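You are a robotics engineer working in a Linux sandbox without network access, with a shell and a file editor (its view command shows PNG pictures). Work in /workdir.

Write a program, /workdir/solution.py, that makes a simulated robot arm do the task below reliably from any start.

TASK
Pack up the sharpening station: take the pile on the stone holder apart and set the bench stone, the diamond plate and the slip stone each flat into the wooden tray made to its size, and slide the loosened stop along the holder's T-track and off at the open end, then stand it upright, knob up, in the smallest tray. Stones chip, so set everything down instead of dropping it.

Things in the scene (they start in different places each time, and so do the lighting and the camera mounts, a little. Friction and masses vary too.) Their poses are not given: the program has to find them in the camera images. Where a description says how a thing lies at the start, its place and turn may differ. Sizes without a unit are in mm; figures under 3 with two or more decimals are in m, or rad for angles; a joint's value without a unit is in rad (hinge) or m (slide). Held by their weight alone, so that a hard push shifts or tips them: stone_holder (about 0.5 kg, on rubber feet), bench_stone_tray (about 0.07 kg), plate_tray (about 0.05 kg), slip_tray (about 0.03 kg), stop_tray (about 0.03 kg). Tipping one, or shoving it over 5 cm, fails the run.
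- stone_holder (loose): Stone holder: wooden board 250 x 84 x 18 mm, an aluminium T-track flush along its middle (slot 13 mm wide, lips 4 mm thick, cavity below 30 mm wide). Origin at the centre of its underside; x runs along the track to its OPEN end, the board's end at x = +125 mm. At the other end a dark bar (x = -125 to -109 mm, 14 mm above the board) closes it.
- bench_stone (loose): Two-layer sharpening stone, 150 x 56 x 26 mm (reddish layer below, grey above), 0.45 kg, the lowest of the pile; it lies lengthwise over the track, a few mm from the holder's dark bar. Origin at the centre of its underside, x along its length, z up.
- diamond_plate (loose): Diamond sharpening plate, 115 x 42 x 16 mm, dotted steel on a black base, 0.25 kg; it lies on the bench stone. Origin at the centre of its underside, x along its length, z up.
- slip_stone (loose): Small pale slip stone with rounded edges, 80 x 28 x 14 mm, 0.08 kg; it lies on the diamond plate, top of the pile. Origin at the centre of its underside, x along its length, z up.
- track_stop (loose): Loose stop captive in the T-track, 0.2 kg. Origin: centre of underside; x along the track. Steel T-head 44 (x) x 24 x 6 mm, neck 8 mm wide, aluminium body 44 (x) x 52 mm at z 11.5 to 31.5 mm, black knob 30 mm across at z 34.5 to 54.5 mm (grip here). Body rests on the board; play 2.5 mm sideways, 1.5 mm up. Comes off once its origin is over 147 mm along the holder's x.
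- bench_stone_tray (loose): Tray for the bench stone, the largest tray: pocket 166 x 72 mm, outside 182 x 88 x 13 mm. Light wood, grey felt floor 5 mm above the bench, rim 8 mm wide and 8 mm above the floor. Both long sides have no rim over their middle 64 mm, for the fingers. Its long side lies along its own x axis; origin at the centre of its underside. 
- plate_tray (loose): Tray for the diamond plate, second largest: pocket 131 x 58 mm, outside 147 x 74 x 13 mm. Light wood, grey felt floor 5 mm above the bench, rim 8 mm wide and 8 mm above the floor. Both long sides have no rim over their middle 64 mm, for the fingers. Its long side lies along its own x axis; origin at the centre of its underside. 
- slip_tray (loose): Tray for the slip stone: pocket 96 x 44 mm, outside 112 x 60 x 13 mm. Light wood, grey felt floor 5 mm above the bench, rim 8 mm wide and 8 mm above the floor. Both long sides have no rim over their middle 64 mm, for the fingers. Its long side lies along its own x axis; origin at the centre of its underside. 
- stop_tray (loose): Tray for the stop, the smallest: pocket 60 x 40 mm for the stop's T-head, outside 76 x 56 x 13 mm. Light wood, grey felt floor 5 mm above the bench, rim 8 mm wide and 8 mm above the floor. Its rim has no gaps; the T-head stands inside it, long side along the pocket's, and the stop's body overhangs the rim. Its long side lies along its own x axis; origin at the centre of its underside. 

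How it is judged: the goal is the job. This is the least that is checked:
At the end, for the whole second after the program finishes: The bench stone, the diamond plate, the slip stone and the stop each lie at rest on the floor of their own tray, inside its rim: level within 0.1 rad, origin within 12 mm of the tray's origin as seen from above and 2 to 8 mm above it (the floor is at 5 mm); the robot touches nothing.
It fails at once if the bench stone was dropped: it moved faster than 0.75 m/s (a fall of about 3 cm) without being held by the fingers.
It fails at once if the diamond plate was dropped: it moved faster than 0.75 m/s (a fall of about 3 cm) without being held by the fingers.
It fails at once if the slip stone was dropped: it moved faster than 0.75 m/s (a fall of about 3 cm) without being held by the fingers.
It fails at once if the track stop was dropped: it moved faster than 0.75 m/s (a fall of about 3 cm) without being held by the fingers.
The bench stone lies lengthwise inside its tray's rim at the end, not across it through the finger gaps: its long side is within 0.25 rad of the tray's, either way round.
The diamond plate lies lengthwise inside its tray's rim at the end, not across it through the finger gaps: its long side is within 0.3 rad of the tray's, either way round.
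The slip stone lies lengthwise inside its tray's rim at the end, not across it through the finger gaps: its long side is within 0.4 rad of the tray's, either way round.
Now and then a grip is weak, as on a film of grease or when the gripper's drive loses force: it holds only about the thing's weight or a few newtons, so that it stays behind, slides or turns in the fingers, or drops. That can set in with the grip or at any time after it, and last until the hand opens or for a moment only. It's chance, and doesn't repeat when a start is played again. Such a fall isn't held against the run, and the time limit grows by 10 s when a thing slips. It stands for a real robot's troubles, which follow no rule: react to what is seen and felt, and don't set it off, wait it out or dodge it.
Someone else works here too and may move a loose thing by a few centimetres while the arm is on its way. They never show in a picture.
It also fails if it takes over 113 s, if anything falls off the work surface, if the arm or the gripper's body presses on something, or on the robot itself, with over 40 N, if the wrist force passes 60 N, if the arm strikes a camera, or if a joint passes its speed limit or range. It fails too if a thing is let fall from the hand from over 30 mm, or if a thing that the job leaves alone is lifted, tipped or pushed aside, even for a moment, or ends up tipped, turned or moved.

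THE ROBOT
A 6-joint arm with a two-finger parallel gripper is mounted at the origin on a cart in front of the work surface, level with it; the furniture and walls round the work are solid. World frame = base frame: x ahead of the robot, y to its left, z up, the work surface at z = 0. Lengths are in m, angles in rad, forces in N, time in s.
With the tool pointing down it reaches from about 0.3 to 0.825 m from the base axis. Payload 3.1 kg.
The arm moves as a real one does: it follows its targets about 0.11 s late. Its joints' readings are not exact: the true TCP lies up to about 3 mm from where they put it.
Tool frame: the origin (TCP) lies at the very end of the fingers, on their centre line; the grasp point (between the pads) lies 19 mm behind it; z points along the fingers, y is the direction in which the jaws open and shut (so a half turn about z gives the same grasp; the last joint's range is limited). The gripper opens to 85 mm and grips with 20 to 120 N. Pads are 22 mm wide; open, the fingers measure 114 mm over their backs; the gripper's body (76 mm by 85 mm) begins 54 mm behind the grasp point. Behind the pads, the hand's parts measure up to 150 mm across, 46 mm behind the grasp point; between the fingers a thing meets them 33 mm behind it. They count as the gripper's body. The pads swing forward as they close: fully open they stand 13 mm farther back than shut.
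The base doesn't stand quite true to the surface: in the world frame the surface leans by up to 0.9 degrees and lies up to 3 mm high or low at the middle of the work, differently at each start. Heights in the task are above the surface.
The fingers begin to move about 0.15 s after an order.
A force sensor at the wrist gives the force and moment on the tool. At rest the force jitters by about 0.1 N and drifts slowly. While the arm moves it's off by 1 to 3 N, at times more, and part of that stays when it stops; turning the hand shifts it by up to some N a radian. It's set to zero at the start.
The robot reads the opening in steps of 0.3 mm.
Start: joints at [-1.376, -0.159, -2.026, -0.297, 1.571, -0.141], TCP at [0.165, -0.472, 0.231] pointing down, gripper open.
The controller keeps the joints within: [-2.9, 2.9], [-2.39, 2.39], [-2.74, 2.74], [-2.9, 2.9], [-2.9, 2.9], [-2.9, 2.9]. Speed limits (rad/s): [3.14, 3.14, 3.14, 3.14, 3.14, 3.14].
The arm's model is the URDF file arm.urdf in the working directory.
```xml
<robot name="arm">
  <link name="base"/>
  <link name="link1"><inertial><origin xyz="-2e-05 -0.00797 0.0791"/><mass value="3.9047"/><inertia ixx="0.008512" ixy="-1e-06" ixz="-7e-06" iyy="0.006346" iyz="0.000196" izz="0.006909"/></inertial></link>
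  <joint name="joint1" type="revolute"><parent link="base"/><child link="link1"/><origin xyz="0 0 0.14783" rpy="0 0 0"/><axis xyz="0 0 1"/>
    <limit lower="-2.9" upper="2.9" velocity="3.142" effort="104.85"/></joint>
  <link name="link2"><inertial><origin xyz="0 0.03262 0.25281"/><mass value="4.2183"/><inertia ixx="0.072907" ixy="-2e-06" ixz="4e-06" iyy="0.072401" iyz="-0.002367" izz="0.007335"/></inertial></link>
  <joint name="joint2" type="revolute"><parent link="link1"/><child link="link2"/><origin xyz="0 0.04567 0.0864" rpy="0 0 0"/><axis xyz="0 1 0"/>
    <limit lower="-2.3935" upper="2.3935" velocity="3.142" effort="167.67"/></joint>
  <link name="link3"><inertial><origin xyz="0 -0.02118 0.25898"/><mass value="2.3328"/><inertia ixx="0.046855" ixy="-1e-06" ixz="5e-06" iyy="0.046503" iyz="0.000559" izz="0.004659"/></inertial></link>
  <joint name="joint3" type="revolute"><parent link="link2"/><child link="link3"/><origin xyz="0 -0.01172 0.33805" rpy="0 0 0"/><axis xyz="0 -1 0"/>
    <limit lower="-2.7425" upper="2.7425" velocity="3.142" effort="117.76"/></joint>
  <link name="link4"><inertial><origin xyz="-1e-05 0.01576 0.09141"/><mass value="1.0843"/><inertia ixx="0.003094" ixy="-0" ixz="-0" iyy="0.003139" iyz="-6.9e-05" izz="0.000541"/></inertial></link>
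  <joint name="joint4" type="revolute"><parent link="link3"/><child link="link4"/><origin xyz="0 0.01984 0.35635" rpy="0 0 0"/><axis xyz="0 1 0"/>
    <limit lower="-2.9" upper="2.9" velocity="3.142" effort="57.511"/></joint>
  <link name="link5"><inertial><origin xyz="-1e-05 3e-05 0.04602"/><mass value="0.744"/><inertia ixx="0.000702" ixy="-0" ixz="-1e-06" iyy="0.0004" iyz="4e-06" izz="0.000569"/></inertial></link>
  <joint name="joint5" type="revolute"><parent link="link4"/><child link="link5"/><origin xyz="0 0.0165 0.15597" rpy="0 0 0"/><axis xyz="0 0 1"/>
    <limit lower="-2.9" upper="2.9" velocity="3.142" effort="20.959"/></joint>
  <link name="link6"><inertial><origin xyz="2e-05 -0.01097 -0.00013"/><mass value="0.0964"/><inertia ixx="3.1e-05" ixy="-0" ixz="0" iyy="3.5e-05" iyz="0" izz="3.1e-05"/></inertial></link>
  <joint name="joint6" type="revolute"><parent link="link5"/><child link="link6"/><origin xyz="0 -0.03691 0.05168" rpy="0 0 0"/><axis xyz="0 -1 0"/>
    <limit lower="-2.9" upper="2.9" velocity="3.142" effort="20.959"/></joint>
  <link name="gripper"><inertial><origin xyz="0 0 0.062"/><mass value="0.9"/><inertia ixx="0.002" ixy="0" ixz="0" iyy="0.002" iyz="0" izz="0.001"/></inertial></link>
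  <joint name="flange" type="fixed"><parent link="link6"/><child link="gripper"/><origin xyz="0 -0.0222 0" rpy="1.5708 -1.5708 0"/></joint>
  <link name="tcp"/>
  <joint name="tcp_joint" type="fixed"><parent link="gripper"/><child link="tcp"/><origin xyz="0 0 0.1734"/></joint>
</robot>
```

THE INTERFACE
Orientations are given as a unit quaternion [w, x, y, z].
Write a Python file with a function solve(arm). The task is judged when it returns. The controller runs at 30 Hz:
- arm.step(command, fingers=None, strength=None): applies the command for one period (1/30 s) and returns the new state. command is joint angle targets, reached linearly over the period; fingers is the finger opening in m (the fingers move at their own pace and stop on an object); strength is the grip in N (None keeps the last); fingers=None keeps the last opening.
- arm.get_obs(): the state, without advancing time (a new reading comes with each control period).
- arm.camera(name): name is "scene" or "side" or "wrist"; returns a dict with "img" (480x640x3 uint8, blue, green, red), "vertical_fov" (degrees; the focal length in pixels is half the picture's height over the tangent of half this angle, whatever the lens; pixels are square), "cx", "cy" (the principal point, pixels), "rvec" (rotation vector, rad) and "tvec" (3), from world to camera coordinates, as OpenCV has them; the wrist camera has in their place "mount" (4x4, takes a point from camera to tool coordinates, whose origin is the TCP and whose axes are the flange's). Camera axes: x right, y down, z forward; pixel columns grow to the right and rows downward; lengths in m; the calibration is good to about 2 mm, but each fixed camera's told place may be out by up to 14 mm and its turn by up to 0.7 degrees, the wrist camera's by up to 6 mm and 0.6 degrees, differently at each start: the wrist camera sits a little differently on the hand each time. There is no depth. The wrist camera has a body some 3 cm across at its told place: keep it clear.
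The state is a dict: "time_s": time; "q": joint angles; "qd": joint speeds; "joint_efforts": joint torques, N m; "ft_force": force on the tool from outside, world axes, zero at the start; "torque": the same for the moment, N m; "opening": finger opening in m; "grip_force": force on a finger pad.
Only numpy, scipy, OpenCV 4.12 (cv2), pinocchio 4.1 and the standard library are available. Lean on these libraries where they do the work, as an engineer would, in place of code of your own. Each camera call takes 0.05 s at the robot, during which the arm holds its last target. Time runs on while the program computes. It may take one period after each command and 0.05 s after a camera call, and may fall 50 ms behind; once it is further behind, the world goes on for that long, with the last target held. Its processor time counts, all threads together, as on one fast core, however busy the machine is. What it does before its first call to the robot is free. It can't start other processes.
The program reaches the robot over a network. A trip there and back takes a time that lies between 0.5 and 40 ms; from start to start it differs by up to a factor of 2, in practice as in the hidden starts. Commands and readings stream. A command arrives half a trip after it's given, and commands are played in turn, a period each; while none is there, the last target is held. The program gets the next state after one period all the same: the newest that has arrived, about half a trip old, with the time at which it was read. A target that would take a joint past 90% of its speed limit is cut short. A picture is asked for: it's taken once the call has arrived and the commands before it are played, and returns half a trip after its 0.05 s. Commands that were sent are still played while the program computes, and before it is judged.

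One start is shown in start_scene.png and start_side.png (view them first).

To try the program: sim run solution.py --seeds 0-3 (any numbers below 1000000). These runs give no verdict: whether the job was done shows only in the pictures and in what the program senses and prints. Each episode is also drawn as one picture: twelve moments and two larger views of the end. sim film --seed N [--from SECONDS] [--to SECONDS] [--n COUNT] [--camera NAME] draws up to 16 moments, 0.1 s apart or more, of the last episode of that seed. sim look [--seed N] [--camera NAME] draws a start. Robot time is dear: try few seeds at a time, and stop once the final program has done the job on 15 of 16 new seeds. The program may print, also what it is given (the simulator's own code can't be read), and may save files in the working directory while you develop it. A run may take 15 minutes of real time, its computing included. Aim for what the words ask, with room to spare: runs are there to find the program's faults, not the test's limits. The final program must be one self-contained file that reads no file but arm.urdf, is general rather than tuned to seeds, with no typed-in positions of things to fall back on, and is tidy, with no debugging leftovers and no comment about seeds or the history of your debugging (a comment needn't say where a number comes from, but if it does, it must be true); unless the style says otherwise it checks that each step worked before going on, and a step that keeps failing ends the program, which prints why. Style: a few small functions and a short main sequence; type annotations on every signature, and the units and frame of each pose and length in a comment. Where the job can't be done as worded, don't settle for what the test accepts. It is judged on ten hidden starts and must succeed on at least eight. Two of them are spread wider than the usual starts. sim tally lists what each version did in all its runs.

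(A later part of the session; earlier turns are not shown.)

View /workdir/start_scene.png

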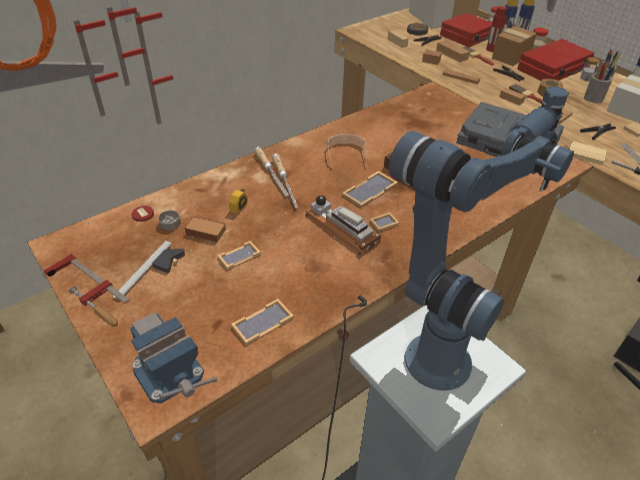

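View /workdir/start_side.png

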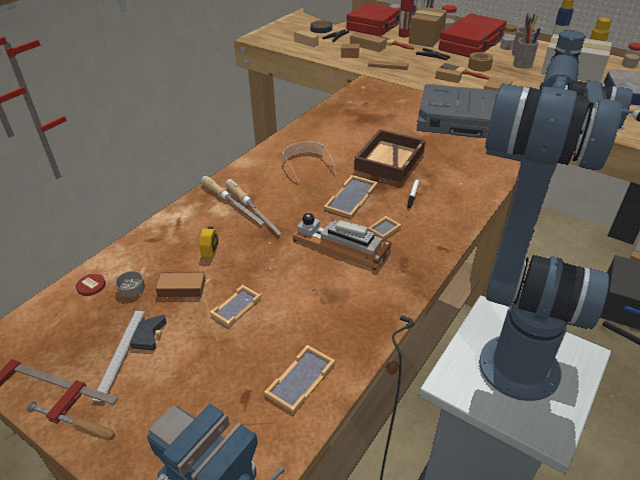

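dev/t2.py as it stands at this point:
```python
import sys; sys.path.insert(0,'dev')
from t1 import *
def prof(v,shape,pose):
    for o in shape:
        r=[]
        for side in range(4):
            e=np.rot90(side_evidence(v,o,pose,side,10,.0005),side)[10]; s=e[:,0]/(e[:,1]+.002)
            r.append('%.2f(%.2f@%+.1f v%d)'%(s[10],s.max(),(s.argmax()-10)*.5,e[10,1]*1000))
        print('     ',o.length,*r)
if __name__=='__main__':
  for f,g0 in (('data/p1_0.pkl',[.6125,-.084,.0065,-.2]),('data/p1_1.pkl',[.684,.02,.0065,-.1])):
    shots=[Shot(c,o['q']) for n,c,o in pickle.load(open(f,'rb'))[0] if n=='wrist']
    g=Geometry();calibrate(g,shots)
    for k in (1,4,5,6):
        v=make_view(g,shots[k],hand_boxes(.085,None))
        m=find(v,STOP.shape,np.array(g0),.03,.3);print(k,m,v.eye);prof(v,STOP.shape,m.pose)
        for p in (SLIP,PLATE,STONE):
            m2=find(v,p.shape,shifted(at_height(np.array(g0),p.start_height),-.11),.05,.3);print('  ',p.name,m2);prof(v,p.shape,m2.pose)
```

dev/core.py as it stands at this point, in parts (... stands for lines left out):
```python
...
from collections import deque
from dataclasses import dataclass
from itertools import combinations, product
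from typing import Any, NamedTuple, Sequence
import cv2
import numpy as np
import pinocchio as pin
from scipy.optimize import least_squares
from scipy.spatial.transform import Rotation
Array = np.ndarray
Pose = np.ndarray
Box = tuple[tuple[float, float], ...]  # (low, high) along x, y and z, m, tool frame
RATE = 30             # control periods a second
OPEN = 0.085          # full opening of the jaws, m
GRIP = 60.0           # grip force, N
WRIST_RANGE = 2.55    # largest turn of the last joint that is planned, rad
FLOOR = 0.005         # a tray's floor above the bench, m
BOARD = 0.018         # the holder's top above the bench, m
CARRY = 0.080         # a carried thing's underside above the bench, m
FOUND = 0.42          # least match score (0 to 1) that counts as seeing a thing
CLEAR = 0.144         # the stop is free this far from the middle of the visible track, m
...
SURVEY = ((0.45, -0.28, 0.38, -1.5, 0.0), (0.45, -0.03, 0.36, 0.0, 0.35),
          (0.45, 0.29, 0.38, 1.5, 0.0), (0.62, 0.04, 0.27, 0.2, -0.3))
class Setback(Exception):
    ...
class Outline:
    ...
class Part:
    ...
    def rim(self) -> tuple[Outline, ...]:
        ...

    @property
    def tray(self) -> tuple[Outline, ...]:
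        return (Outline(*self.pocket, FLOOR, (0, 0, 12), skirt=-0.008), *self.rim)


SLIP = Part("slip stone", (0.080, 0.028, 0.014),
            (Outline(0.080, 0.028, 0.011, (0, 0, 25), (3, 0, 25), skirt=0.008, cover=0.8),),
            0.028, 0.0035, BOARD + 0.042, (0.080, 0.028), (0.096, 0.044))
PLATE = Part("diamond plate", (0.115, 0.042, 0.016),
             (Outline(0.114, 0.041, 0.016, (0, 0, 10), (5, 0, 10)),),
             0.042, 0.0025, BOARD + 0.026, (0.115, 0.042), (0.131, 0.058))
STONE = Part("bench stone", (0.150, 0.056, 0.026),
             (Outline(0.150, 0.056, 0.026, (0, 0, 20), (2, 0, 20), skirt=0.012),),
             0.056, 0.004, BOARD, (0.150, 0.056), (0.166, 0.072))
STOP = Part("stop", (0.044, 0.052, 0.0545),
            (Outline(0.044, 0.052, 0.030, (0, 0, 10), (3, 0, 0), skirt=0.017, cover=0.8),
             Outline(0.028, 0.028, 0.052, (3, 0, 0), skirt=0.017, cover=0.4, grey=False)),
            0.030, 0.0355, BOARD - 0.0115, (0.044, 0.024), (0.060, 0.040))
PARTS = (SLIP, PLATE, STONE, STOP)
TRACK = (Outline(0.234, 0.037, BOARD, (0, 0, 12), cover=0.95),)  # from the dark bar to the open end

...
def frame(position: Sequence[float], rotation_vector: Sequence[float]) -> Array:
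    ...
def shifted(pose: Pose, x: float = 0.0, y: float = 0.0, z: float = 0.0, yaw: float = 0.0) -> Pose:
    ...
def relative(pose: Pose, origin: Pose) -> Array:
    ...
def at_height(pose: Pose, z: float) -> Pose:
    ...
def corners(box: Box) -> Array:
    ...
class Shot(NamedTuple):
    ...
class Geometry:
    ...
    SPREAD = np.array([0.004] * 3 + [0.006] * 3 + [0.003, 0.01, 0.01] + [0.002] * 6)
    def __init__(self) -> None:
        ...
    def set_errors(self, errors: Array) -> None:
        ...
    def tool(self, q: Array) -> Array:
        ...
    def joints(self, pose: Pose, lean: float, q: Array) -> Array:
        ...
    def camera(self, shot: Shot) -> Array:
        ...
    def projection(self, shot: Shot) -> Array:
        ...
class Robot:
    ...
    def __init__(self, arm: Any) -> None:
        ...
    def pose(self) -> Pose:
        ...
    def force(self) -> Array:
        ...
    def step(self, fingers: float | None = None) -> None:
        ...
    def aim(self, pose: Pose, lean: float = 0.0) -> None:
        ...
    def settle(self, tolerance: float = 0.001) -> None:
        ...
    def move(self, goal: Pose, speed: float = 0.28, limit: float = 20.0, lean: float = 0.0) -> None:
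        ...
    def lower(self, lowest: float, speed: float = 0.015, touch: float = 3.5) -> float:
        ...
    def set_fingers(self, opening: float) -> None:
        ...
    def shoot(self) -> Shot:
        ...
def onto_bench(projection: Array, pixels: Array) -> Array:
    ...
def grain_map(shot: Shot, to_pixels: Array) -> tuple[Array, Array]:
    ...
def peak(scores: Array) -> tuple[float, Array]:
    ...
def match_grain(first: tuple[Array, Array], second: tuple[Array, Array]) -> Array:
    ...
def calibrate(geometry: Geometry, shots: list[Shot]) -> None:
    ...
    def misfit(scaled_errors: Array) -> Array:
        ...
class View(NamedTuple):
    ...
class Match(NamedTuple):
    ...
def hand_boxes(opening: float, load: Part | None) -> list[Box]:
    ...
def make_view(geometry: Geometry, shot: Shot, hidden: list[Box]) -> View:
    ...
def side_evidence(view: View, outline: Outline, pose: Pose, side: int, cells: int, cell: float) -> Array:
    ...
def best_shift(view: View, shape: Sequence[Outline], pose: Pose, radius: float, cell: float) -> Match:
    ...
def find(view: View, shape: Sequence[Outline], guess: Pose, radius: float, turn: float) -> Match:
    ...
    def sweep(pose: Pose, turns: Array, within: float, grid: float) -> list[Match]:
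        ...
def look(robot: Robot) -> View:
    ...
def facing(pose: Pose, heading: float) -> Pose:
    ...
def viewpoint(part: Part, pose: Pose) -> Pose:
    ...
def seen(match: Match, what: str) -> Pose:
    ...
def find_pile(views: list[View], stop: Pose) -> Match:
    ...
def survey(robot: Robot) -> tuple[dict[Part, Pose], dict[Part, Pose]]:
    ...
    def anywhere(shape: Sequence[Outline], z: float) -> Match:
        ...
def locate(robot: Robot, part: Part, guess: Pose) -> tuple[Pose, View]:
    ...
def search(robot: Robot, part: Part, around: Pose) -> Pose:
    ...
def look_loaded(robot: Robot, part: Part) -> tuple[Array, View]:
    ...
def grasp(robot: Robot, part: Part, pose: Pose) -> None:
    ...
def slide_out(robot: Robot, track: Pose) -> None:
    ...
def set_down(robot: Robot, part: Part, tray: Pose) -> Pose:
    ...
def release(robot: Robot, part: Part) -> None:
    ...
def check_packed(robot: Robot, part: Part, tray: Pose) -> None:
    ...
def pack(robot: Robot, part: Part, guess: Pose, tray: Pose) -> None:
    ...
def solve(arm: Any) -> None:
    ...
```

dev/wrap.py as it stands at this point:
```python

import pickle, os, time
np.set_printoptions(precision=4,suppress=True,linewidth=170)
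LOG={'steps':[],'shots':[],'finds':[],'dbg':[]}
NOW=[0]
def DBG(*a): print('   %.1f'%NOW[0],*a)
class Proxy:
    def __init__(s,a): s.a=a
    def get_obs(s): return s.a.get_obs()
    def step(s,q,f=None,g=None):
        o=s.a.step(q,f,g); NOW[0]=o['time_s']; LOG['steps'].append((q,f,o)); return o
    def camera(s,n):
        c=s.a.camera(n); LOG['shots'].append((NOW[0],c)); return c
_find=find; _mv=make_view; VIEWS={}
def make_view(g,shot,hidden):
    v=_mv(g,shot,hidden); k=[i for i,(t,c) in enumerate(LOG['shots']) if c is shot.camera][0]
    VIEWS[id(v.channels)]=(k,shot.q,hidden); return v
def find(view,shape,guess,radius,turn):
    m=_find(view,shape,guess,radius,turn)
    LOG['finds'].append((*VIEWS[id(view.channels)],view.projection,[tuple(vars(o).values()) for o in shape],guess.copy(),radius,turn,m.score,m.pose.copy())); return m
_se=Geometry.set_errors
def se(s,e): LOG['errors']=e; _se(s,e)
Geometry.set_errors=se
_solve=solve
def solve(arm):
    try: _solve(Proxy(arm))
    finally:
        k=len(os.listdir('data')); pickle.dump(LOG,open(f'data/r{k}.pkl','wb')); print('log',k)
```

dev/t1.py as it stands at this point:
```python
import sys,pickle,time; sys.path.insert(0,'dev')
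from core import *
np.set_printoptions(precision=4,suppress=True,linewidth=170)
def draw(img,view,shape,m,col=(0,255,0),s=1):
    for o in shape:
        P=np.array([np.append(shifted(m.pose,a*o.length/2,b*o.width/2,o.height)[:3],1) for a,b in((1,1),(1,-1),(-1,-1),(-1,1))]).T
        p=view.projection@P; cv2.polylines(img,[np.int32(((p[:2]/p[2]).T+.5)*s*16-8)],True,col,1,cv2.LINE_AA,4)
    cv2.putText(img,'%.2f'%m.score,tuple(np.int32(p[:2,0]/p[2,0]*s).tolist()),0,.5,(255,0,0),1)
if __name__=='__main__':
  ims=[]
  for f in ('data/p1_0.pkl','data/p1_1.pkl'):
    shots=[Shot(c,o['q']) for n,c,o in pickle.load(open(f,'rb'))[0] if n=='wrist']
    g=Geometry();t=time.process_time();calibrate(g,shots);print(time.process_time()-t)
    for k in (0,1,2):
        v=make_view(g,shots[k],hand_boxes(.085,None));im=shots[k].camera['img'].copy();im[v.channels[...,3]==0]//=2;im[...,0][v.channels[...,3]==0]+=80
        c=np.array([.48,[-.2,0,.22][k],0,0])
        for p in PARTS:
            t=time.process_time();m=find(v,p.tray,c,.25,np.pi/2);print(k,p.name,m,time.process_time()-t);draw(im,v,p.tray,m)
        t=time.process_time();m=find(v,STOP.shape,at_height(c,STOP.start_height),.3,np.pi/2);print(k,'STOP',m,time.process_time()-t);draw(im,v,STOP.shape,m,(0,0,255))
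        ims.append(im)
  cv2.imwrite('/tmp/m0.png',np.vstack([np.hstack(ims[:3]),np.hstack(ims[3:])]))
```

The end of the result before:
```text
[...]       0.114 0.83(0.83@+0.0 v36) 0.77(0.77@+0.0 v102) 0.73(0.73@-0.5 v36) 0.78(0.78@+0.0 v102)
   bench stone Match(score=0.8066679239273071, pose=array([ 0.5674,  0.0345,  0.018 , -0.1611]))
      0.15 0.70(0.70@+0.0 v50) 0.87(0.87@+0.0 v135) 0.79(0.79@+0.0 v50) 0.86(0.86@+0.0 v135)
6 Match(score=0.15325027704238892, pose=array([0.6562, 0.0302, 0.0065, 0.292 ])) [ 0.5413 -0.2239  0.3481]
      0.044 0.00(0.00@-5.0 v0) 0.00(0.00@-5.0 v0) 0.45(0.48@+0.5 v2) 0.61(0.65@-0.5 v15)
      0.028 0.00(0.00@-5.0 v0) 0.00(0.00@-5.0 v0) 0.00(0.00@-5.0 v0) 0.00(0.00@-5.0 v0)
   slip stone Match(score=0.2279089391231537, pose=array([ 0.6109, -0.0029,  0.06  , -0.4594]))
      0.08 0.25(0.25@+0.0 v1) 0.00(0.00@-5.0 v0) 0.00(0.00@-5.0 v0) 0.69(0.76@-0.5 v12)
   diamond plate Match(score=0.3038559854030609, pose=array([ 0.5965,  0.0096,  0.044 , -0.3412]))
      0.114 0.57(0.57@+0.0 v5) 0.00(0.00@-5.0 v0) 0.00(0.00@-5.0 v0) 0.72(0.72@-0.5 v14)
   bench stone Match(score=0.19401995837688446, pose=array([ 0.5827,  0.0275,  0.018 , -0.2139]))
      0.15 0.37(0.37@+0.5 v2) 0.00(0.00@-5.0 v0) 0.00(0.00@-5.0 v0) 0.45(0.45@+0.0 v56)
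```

```bash
cd /workdir; python3 - <<'E'
s=open('dev/core.py').read()
s=s.replace("Outline(0.080, 0.028, 0.011, (0, 0, 25), (3, 0, 25)","Outline(0.079, 0.028, 0.011, (0, 0, 6), (3, 0, 30)")
s=s.replace("Outline(0.044, 0.052, 0.030, (0, 0, 10), (3, 0, 0)","Outline(0.043, 0.052, 0.030, (0, 0, 10), (5, 0, 0)")
s=s.replace("Outline(0.028, 0.028, 0.052, (3, 0, 0)","Outline(0.029, 0.029, 0.052, (4, 0, 0)")
open('dev/core.py','w').write(s)
E
cat dev/core.py dev/touch.py dev/wrap.py > dev/run.py; sim run dev/run.py --seeds 1
```

```text
seed 1: ran (63.84 s, 4.33 s of it while the program computed)
  peaks (forces smoothed over 0.04 s; joint_speed as a share of its limit): {'wrist_N': 10.44, 'joint_speed': 0.73}
  printed:
    cal 323 0.12 [ 4.9 -1.8  0.4  2.3 -0.2  7.5 -0.9 -0.8 12.2  0.1  1.3 -0.7  0.3 -1.6  0.4]
       5.9 seen slip stone's tray Match(score=0.730396568775177, pose=array([ 0.4208, -0.2306,  0.    ,  1.4167]))
       5.9 seen diamond plate's tray Match(score=0.6917803287506104, pose=array([0.6025, 0.3765, 0.    , 1.4733]))
       5.9 seen bench stone's tray Match(score=0.7372525334358215, pose=array([ 0.5065,  0.1688,  0.    , -1.3855]))
       5.9 seen stop's tray Match(score=0.7255426049232483, pose=array([ 0.5161, -0.3047,  0.    ,  1.7333]))
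       5.9 seen stop Match(score=0.6202477812767029, pose=array([ 0.6152, -0.0836,  0.0065, -0.2   ]))
       5.9 seen pile Match(score=0.7299842834472656, pose=array([ 0.5037, -0.0631,  0.018 , -0.2025]))
       10.5 seen slip stone Match(score=0.638317883014679, pose=array([ 0.5017, -0.0641,  0.06  , -0.2076]))
       13.1 TOUCH slip top (74) 0.07466384207223822
       17.3 TOUCH floor (5) 0.005520580397305949
       19.8 seen slip stone Match(score=0.6441144943237305, pose=array([ 0.5002, -0.0637,  0.06  , -0.2076]))
       21.9 grip 0.025992 62.64909625053406 [1.3691 3.5946 2.0331]
       24.1 in hand 0.5066968202590942 [-0.0008 -0.0003 -0.0035  0.0047]
       24.1 tray Match(score=0.6361896991729736, pose=array([ 0.421 , -0.2303,  0.    ,  1.401 ])) [ 0.0002  0.0003  0.     -0.0156]
       26.5 early 0.0002485072543310738
       28.0 seen slip stone's tray Match(score=0.6394160985946655, pose=array([ 0.4221, -0.2306,  0.    ,  1.4077]))
       28.0 seen slip stone Match(score=0.6825686097145081, pose=array([ 0.4223, -0.2305,  0.005 ,  1.3935]))
    28 s: the slip stone is in its tray, off centre by 0.1 and -0.2 mm, turned -0.01 rad
       30.0 seen diamond plate Match(score=0.4246199131011963, pose=array([ 0.4952, -0.0656,  0.044 , -0.1603]))
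       32.3 grip 0.040014 62.04153656959534 [0.8712 3.1898 4.2356]
       35.5 in hand 0.662308931350708 [ 0.0086 -0.0012 -0.0025 -0.023 ]
       35.5 tray Match(score=0.6513276100158691, pose=array([ 0.6028,  0.3764,  0.    , -1.6721])) [ 0.0003 -0.0001  0.     -0.0038]
       38.0 early 0.0003731859984114974
       39.5 seen diamond plate's tray Match(score=0.5865023732185364, pose=array([ 0.6024,  0.3763,  0.    , -1.6645]))
       39.5 seen diamond plate Match(score=0.508237361907959, pose=array([ 0.6045,  0.3779,  0.005 , -1.6743]))
    40 s: the diamond plate is in its tray, off centre by -1.7 and 2.0 mm, turned -0.01 rad
       42.0 seen bench stone Match(score=0.742109477519989, pose=array([ 0.504 , -0.0634,  0.018 , -0.2022]))
       44.3 grip 0.054720000000000005 66.26840829849243 [0.6066 3.7003 2.4054]
       46.5 in hand 0.7254999279975891 [ 0.0006 -0.0009 -0.004   0.0075]
       46.5 tray Match(score=0.6888599395751953, pose=array([ 0.5063,  0.1686,  0.    , -1.3976])) [-0.0002 -0.0002  0.     -0.012 ]
       49.2 early 0.00020187216985964943
       51.0 seen bench stone's tray Match(score=0.5852420926094055, pose=array([ 0.5064,  0.1683,  0.    , -1.3832]))
       51.0 seen bench stone Match(score=0.6432172656059265, pose=array([ 0.5082,  0.1696,  0.005 , -1.4082]))
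    51 s: the bench stone is in its tray, off centre by -0.9 and 2.0 mm, turned -0.03 rad
       53.0 seen stop Match(score=0.518656849861145, pose=array([ 0.61  , -0.0844,  0.0065, -0.2581]))
       53.0 seen track Match(score=0.2936117351055145, pose=array([ 0.5407, -0.0707,  0.    , -0.2282]))
    53 s: stop: the track was not seen (best score 0.29)
       54.3 seen stop Match(score=0.5880457162857056, pose=array([ 0.6114, -0.0848,  0.005 , -0.2027]))
       55.5 seen stop Match(score=0.5474185347557068, pose=array([ 0.6091, -0.084 ,  0.    , -0.2201]))
       56.0 seen stop Match(score=0.5425000190734863, pose=array([ 0.6092, -0.0839,  0.    , -0.2085]))
       56.0 seen track Match(score=0.3277509808540344, pose=array([ 0.5405, -0.0709,  0.    , -0.2284]))
    56 s: stop: the track was not seen (best score 0.33)
       57.5 seen stop Match(score=0.600423276424408, pose=array([ 0.6111, -0.0847,  0.005 , -0.2042]))
       58.7 seen stop Match(score=0.5286161303520203, pose=array([ 0.6091, -0.084 ,  0.    , -0.2129]))
       59.2 seen stop Match(score=0.5347311496734619, pose=array([ 0.6092, -0.084 ,  0.    , -0.2013]))
       59.2 seen track Match(score=0.27877742052078247, pose=array([ 0.5408, -0.0708,  0.    , -0.2287]))
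    59 s: stop: the track was not seen (best score 0.28)
       60.6 seen stop Match(score=0.6064072251319885, pose=array([ 0.6112, -0.0847,  0.005 , -0.2127]))
       61.8 seen stop Match(score=0.5360761880874634, pose=array([ 0.6091, -0.084 ,  0.    , -0.2127]))
       62.3 seen stop Match(score=0.5368848443031311, pose=array([ 0.6092, -0.084 ,  0.    , -0.2011]))
       62.3 seen track Match(score=0.2967483401298523, pose=array([ 0.5408, -0.0696,  0.    , -0.1736]))
    62 s: stop: the track was not seen (best score 0.30)
    Giving up: the stop could not be packed
    log 3
seed 1 drawn, picture: /workdir/pics/film_5_1.png
1 run
```

```bash
cd /workdir; cat > dev/show.py <<'E'
import sys; sys.path.insert(0,'dev')
from t2 import *
def load(k):
    L=pickle.load(open(f'data/r{k}.pkl','rb')); g=Geometry(); g.set_errors(L['errors']); return L,g
if __name__=='__main__':
    L,g=load(sys.argv[1]); t0=float(sys.argv[2]) if len(sys.argv)>2 else 0; t1=float(sys.argv[3]) if len(sys.argv)>3 else 999
    ims={}
    for k,q,hid,P,shape,guess,r,turn,sc,pose in L['finds']:
        t,c=L['shots'][k]
        if not t0<=t<=t1: continue
        v=make_view(g,Shot(c,q),hid)
        if k not in ims: ims[k]=c['img'].copy(); cv2.putText(ims[k],'%.1f'%t,(5,20),0,.7,(255,255,255),2)
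        if k>3 or sc>.5: draw(ims[k],v,[Outline(*o) for o in shape],Match(sc,pose))
        cv2.drawContours(ims[k],cv2.findContours((v.channels[...,3]==0).astype(np.uint8),cv2.RETR_LIST,cv2.CHAIN_APPROX_SIMPLE)[0],-1,(255,0,255),1)
    I=[i[:400,100:500] if k>3 else cv2.resize(i,(400,400)) for k,i in ims.items()][:12]; I+=[I[0]*0]*(-len(I)%4)
    cv2.imwrite('/tmp/m0.png',cv2.resize(np.vstack([np.hstack(I[i:i+4]) for i in range(0,len(I),4)]),None,fx=1.25,fy=1.25))
E
python3 dev/show.py 3 15 55
cat > dev/tr.py <<'E'
import sys; sys.path.insert(0,'dev')
from show import *
L,g=load(sys.argv[1]);n=int(sys.argv[4]) if len(sys.argv)>4 else 2
np.set_printoptions(precision=1,floatmode='fixed')
for q,f,o in L['steps'][::n]:
    if float(sys.argv[2])<=o['time_s']<=float(sys.argv[3]):
        a=g.tool(q)[:3,3]*1000;b=g.tool(o['q'])[:3,3]*1000
        print('%.2f'%o['time_s'],a,b-a,o['ft_force'],'%.1f %.0f'%(o['opening']*1000,o['grip_force']))
E
python3 dev/tr.py 3 12 13.6 1;python3 dev/tr.py 3 19.8 27.2 3
```

View /tmp/m0.png

```text
12.03 [501.7 -64.1  83.0] [ 0.4 -0.1  1.8] [ 1.8  3.0 -0.1] 0.0 0
12.06 [501.7 -64.1  82.7] [ 0.5 -0.1  1.9] [1.5 3.2 0.1] 0.0 0
12.09 [501.7 -64.1  82.3] [ 0.6 -0.1  2.1] [ 1.7  3.1 -0.1] 0.0 0
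12.12 [501.7 -64.1  82.0] [ 0.8 -0.1  2.2] [ 1.7  3.1 -0.2] 0.0 0
12.16 [501.7 -64.1  81.7] [ 0.9 -0.2  2.3] [ 1.6  3.3 -0.1] 0.0 0
12.19 [501.7 -64.1  81.3] [ 1.0 -0.2  2.5] [1.4 3.3 0.1] 0.0 0
12.22 [501.7 -64.1  81.0] [ 1.2 -0.3  2.6] [1.4 3.3 0.3] 0.0 0
12.26 [501.7 -64.1  80.7] [ 1.3 -0.3  2.7] [1.4 3.5 0.1] 0.0 0
12.29 [501.7 -64.1  80.3] [ 1.4 -0.3  2.9] [1.5 3.3 0.3] 0.0 0
12.32 [501.7 -64.1  80.0] [ 1.6 -0.4  3.0] [1.6 3.2 0.1] 0.0 0
12.36 [501.7 -64.1  79.7] [ 1.7 -0.4  3.1] [1.5 3.3 0.1] 0.0 0
12.39 [501.7 -64.1  79.3] [ 1.9 -0.5  3.3] [1.6 3.1 0.0] 0.0 0
12.43 [501.7 -64.1  79.0] [ 2.0 -0.5  3.4] [1.3 3.1 0.4] 0.0 0
12.46 [501.7 -64.1  78.7] [ 2.1 -0.5  3.5] [1.6 3.2 0.6] 0.0 0
12.49 [501.7 -64.1  78.3] [ 2.0 -0.5  3.4] [1.2 3.3 0.8] 0.0 0
12.53 [501.7 -64.1  78.0] [ 1.7 -0.4  3.1] [1.2 3.4 0.6] 0.0 0
12.56 [501.7 -64.1  77.7] [ 1.3 -0.3  2.7] [1.6 3.3 0.3] 0.0 0
12.59 [501.7 -64.1  77.3] [ 1.1 -0.2  2.5] [1.6 3.9 0.3] 0.0 0
12.62 [501.7 -64.1  77.0] [ 1.0 -0.2  2.4] [1.4 3.6 0.3] 0.0 0
12.66 [501.7 -64.1  76.7] [ 0.8 -0.2  2.2] [1.2 3.4 0.5] 0.0 0
12.69 [501.7 -64.1  76.3] [ 0.7 -0.1  2.1] [1.2 3.6 0.6] 0.0 0
12.72 [501.7 -64.1  76.0] [ 0.6 -0.1  2.0] [1.2 3.3 0.4] 0.0 0
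12.76 [501.7 -64.1  75.7] [ 0.5 -0.1  1.9] [1.0 3.4 0.6] 0.0 0
12.79 [501.7 -64.1  75.3] [ 0.4 -0.0  1.8] [1.1 3.4 0.3] 0.0 0
12.82 [501.7 -64.1  75.0] [ 0.3 -0.0  1.8] [1.3 3.5 0.2] 0.0 0
12.86 [501.7 -64.1  74.7] [ 0.3 -0.0  1.7] [1.3 3.4 0.1] 0.0 0
12.89 [501.7 -64.1  74.3] [0.2 0.0 1.7] [1.7 3.4 0.0] 0.0 0
12.93 [501.7 -64.1  74.0] [0.2 0.0 1.6] [1.7 3.3 0.3] 0.0 0
12.96 [501.7 -64.1  73.7] [0.2 0.0 1.6] [1.6 3.5 0.3] 0.0 0
12.99 [501.7 -64.1  73.3] [0.2 0.0 1.6] [1.8 3.1 0.2] 0.0 0
13.03 [501.7 -64.1  73.0] [0.2 0.0 1.7] [-0.3  3.7  4.0] 0.0 2
13.06 [501.7 -64.1  72.7] [ 0.5 -0.0  2.0] [-0.4  3.7  5.1] 0.0 3
13.09 [501.7 -64.1  74.7] [ 0.7 -0.1 -0.0] [-0.1  4.1  5.4] 0.0 3
13.12 [501.7 -64.1  74.9] [ 0.9 -0.2 -0.2] [-0.3  4.0  7.1] 0.0 3
13.16 [501.7 -64.1  76.1] [ 1.0 -0.2 -1.5] [0.0 3.6 5.7] 0.0 3
13.19 [501.7 -64.1  78.8] [ 1.0 -0.2 -4.1] [-0.2  3.6  6.3] 0.0 3
13.22 [501.7 -64.1  82.7] [ 1.0 -0.2 -8.1] [-0.0  3.7  6.2] 0.0 3
13.26 [501.7 -64.1  87.3] [  0.8  -0.1 -12.6] [3.7 3.3 3.2] 0.0 2
13.29 [501.7 -64.1  92.0] [ -0.3   0.1 -17.3] [2.7 3.2 1.2] 0.0 1
13.32 [501.7 -64.1  95.9] [ -2.2   0.7 -20.9] [ 1.9  3.9 -1.4] 0.0 0
13.36 [501.7 -64.1  98.5] [ -3.8   1.1 -22.1] [ 1.0  3.6 -1.6] 0.0 0
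13.39 [501.7 -64.1  99.8] [ -4.2   1.2 -20.2] [ 0.8  3.9 -1.5] 0.0 0
13.43 [501.7 -64.1 100.0] [ -3.8   1.1 -16.4] [ 1.6  3.1 -0.5] 0.0 0
13.46 [501.7 -64.1 100.0] [ -3.2   0.9 -12.4] [1.5 2.9 1.0] 0.0 0
13.49 [501.7 -63.8 100.0] [-2.8  0.5 -9.3] [0.9 3.0 0.9] 0.0 0
13.53 [501.7 -63.2 100.0] [-2.5 -0.2 -7.2] [ 1.7  3.3 -0.0] 0.0 0
13.56 [501.8 -62.1 100.0] [-2.4 -1.4 -5.8] [1.6 3.2 0.6] 0.0 0
13.59 [501.8 -60.4 100.0] [-2.3 -3.1 -4.8] [ 1.4  2.5 -0.1] 0.0 0
19.89 [449.7 -53.1 169.0] [-0.0 -1.3  0.3] [ 1.4  3.4 -0.2] 85.2 0
19.99 [451.0 -53.4 166.8] [-1.4 -0.4  2.4] [ 1.4  3.1 -0.1] 85.2 0
20.09 [457.9 -54.8 155.5] [-8.0  1.5 13.3] [0.5 3.4 0.6] 80.4 0
20.19 [470.2 -57.4 135.2] [-14.8   4.2  27.0] [0.5 4.0 1.7] 67.0 0
20.29 [484.1 -60.4 112.3] [-18.9   7.5  33.2] [1.5 3.9 0.6] 56.1 0
20.39 [494.9 -62.6  94.6] [-19.6   9.7  26.1] [ 1.4  2.3 -0.3] 56.1 0
20.49 [499.7 -63.6  86.7] [-14.1   8.6  12.9] [ 2.1  3.4 -1.3] 56.1 0
20.59 [500.2 -63.7  85.9] [-7.9  6.6  1.3] [ 1.8  2.6 -0.9] 56.1 0
20.69 [500.2 -63.7  80.2] [-4.2  4.4  3.8] [1.2 2.9 0.2] 56.1 0
20.79 [500.2 -63.7  69.3] [-0.9  3.3 13.2] [1.1 3.6 1.1] 56.1 0
20.89 [500.2 -63.7  63.6] [ 2.4  2.5 12.7] [1.4 2.1 0.0] 56.1 0
20.99 [500.2 -63.7  63.5] [2.3 2.4 5.1] [ 1.6  3.4 -1.0] 56.1 0
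21.09 [500.2 -63.7  63.5] [1.7 2.0 2.1] [ 1.6  3.1 -0.1] 56.1 0
21.19 [500.2 -63.7  63.5] [1.2 1.3 1.3] [ 1.7  3.3 -0.3] 56.1 0
21.29 [500.2 -63.7  63.5] [0.8 0.7 0.8] [ 1.8  3.5 -0.0] 56.1 0
21.39 [500.2 -63.7  63.5] [0.5 0.4 0.5] [1.4 3.3 0.1] 56.1 0
21.49 [500.2 -63.7  63.5] [0.3 0.2 0.3] [ 1.4  3.4 -0.0] 56.1 0
21.59 [500.2 -63.7  63.5] [0.2 0.0 0.2] [1.7 3.4 0.1] 51.3 0
21.69 [500.2 -63.7  63.5] [0.1 0.0 0.1] [1.5 3.5 0.2] 36.6 0
21.79 [500.2 -63.7  63.5] [0.6 0.0 0.6] [2.8 3.5 0.9] 26.0 62
21.89 [500.2 -63.7  63.5] [0.4 0.0 0.4] [1.4 3.5 2.0] 26.0 63
21.99 [500.2 -63.7  67.7] [ 0.4  0.0 -3.8] [1.6 3.7 1.9] 26.0 63
22.09 [500.2 -63.7  79.3] [ -0.4   0.1 -15.4] [ 2.7  3.5 -0.0] 26.0 62
22.19 [500.2 -63.7  83.5] [ -4.0   0.6 -15.1] [ 1.0  3.6 -1.7] 26.0 62
22.29 [500.0 -64.1  83.5] [-2.6  0.7 -6.8] [1.8 3.3 0.1] 26.0 62
22.39 [499.0 -66.4  83.5] [-0.9  2.8 -3.5] [ 1.6  3.4 -0.6] 26.0 62
22.49 [496.7 -72.0  83.5] [ 1.5  7.5 -2.2] [ 1.3  3.2 -0.4] 26.0 62
22.59 [492.7 -81.4  83.5] [ 5.6 14.1 -0.3] [ 2.0  4.4 -0.3] 26.0 62
22.69 [487.1 -94.7  83.5] [10.5 19.4  2.2] [2.4 2.6 0.7] 26.0 62
22.79 [ 479.9 -111.6   83.5] [12.7 24.7  2.1] [ 1.1  4.5 -0.9] 26.0 62
22.89 [ 471.6 -131.1   83.5] [14.5 29.1  1.9] [ 2.2  5.1 -1.0] 26.0 62
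22.99 [ 462.6 -152.5   83.5] [15.7 32.1  1.7] [ 2.2  5.4 -0.0] 26.0 62
23.09 [ 453.3 -174.4   83.5] [16.2 33.4  1.6] [ 0.2  6.8 -2.4] 26.0 62
23.19 [ 444.3 -195.8   83.5] [16.1 33.1  1.5] [ 1.4  5.4 -1.0] 26.0 62
23.29 [ 436.0 -215.4   83.5] [15.3 31.0  1.4] [-0.5  5.9  0.3] 26.0 62
23.39 [ 428.8 -232.2   83.5] [13.5 27.4  1.3] [-1.6  6.2 -0.6] 26.0 62
23.49 [ 423.2 -245.5   83.5] [ 9.8 21.6  1.2] [-1.1  4.6 -2.1] 26.0 62
23.59 [ 419.2 -254.9   83.5] [ 3.8 13.0  0.9] [-5.9  1.1  0.0] 26.0 62
23.69 [ 416.8 -260.5   83.5] [1.6 8.2 1.0] [-2.1  6.1 -0.9] 26.0 62
23.79 [ 415.9 -262.8   83.5] [-0.8  3.0  1.1] [-2.3  5.5 -0.4] 26.0 62
23.89 [ 415.7 -263.2   83.5] [-2.3 -0.5  1.2] [-2.5  6.2 -0.8] 26.0 62
23.99 [ 415.7 -263.2   83.5] [-2.5 -1.5  0.8] [-2.4  7.0 -0.8] 26.0 62
24.26 [ 415.7 -263.2   83.5] [-1.3 -1.2  0.1] [-2.6  6.5 -0.6] 26.0 62
24.36 [ 415.9 -261.8   81.1] [-1.2 -2.5  2.4] [-2.7  6.4 -0.8] 26.0 62
24.46 [ 416.6 -257.5   73.2] [-0.8 -7.0  9.9] [-2.9  6.2 -0.4] 26.0 62
24.56 [ 417.6 -250.4   60.4] [  1.1 -12.6  20.0] [-2.7  5.8  0.8] 26.0 62
24.66 [ 418.9 -242.3   45.6] [  0.5 -14.2  23.2] [-2.9  6.9 -1.1] 26.0 62
24.76 [ 420.0 -235.2   32.8] [  0.7 -13.6  22.1] [-1.3  7.1 -1.8] 26.0 62
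24.86 [ 420.6 -230.8   24.9] [  0.9 -10.3  16.0] [-2.1  6.5 -0.8] 26.0 62
24.96 [ 420.8 -229.5   22.5] [ 1.3 -5.9  8.2] [-2.2  6.6 -2.0] 26.0 62
25.06 [ 420.8 -229.5   22.5] [ 1.4 -2.6  3.0] [-2.5  6.7 -1.3] 26.0 62
25.16 [ 420.8 -229.5   22.5] [ 1.1 -1.5  1.5] [-2.2  6.6 -0.7] 26.0 62
25.26 [ 420.8 -229.5   22.5] [ 0.8 -1.0  1.0] [-2.3  6.5 -0.5] 26.0 62
25.36 [ 420.8 -229.5   22.5] [ 0.5 -0.6  0.6] [-2.4  6.7 -0.7] 26.0 62
25.46 [ 420.8 -229.5   21.5] [ 0.3 -0.4  1.4] [-2.5  6.4 -0.7] 26.0 62
25.56 [ 420.8 -229.5   20.0] [ 0.3 -0.3  2.3] [-2.3  6.4 -0.8] 26.0 62
25.66 [ 420.8 -229.5   18.5] [ 0.1 -0.1  2.3] [-2.4  6.4 -0.8] 26.0 62
25.76 [ 420.8 -229.5   17.0] [ 0.0 -0.1  2.2] [-2.3  6.4 -0.8] 26.0 62
25.86 [ 420.8 -229.5   15.5] [ 0.0 -0.0  2.2] [-2.4  6.7 -0.7] 26.0 62
25.96 [ 420.8 -229.5   14.0] [ 0.0 -0.0  2.2] [-2.3  6.5 -0.6] 26.0 62
26.06 [ 420.8 -229.5   12.5] [ 0.0 -0.0  2.2] [-1.7  6.1 -0.8] 26.0 62
26.16 [ 420.8 -229.5   11.0] [0.0 0.0 2.2] [-2.6  6.2 -0.9] 26.0 62
26.26 [ 420.8 -229.5    9.5] [0.1 0.1 2.2] [-2.2  6.5 -0.9] 26.0 62
26.36 [ 420.8 -229.5    8.0] [0.1 0.1 2.2] [-2.3  6.5 -1.0] 26.0 62
26.46 [ 420.8 -229.5    6.5] [0.2 0.1 2.2] [-5.4  9.1  7.3] 26.0 63
26.56 [ 420.8 -229.5    8.7] [ 1.2 -0.6 -0.0] [-4.9  8.0 11.4] 26.0 64
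26.66 [ 420.8 -229.5    8.7] [ 1.2 -0.7 -0.0] [-3.9  7.5 10.2] 26.0 64
26.76 [ 420.8 -229.5    8.7] [ 0.5 -0.2 -1.0] [-2.7  6.1  0.1] 30.8 0
26.86 [ 420.8 -229.5    8.7] [ 0.1  0.1 -1.4] [-2.6  6.1  0.6] 45.1 0
26.96 [ 420.8 -229.5    8.7] [-0.3  0.4 -1.7] [-2.5  6.2  0.1] 45.8 0
27.06 [ 420.8 -229.8    9.4] [-0.2  0.7 -1.9] [-2.4  6.5  0.1] 45.8 0
27.16 [ 420.1 -233.9   17.3] [ 0.4  4.9 -9.1] [-2.1  6.2 -0.3] 45.8 0
```

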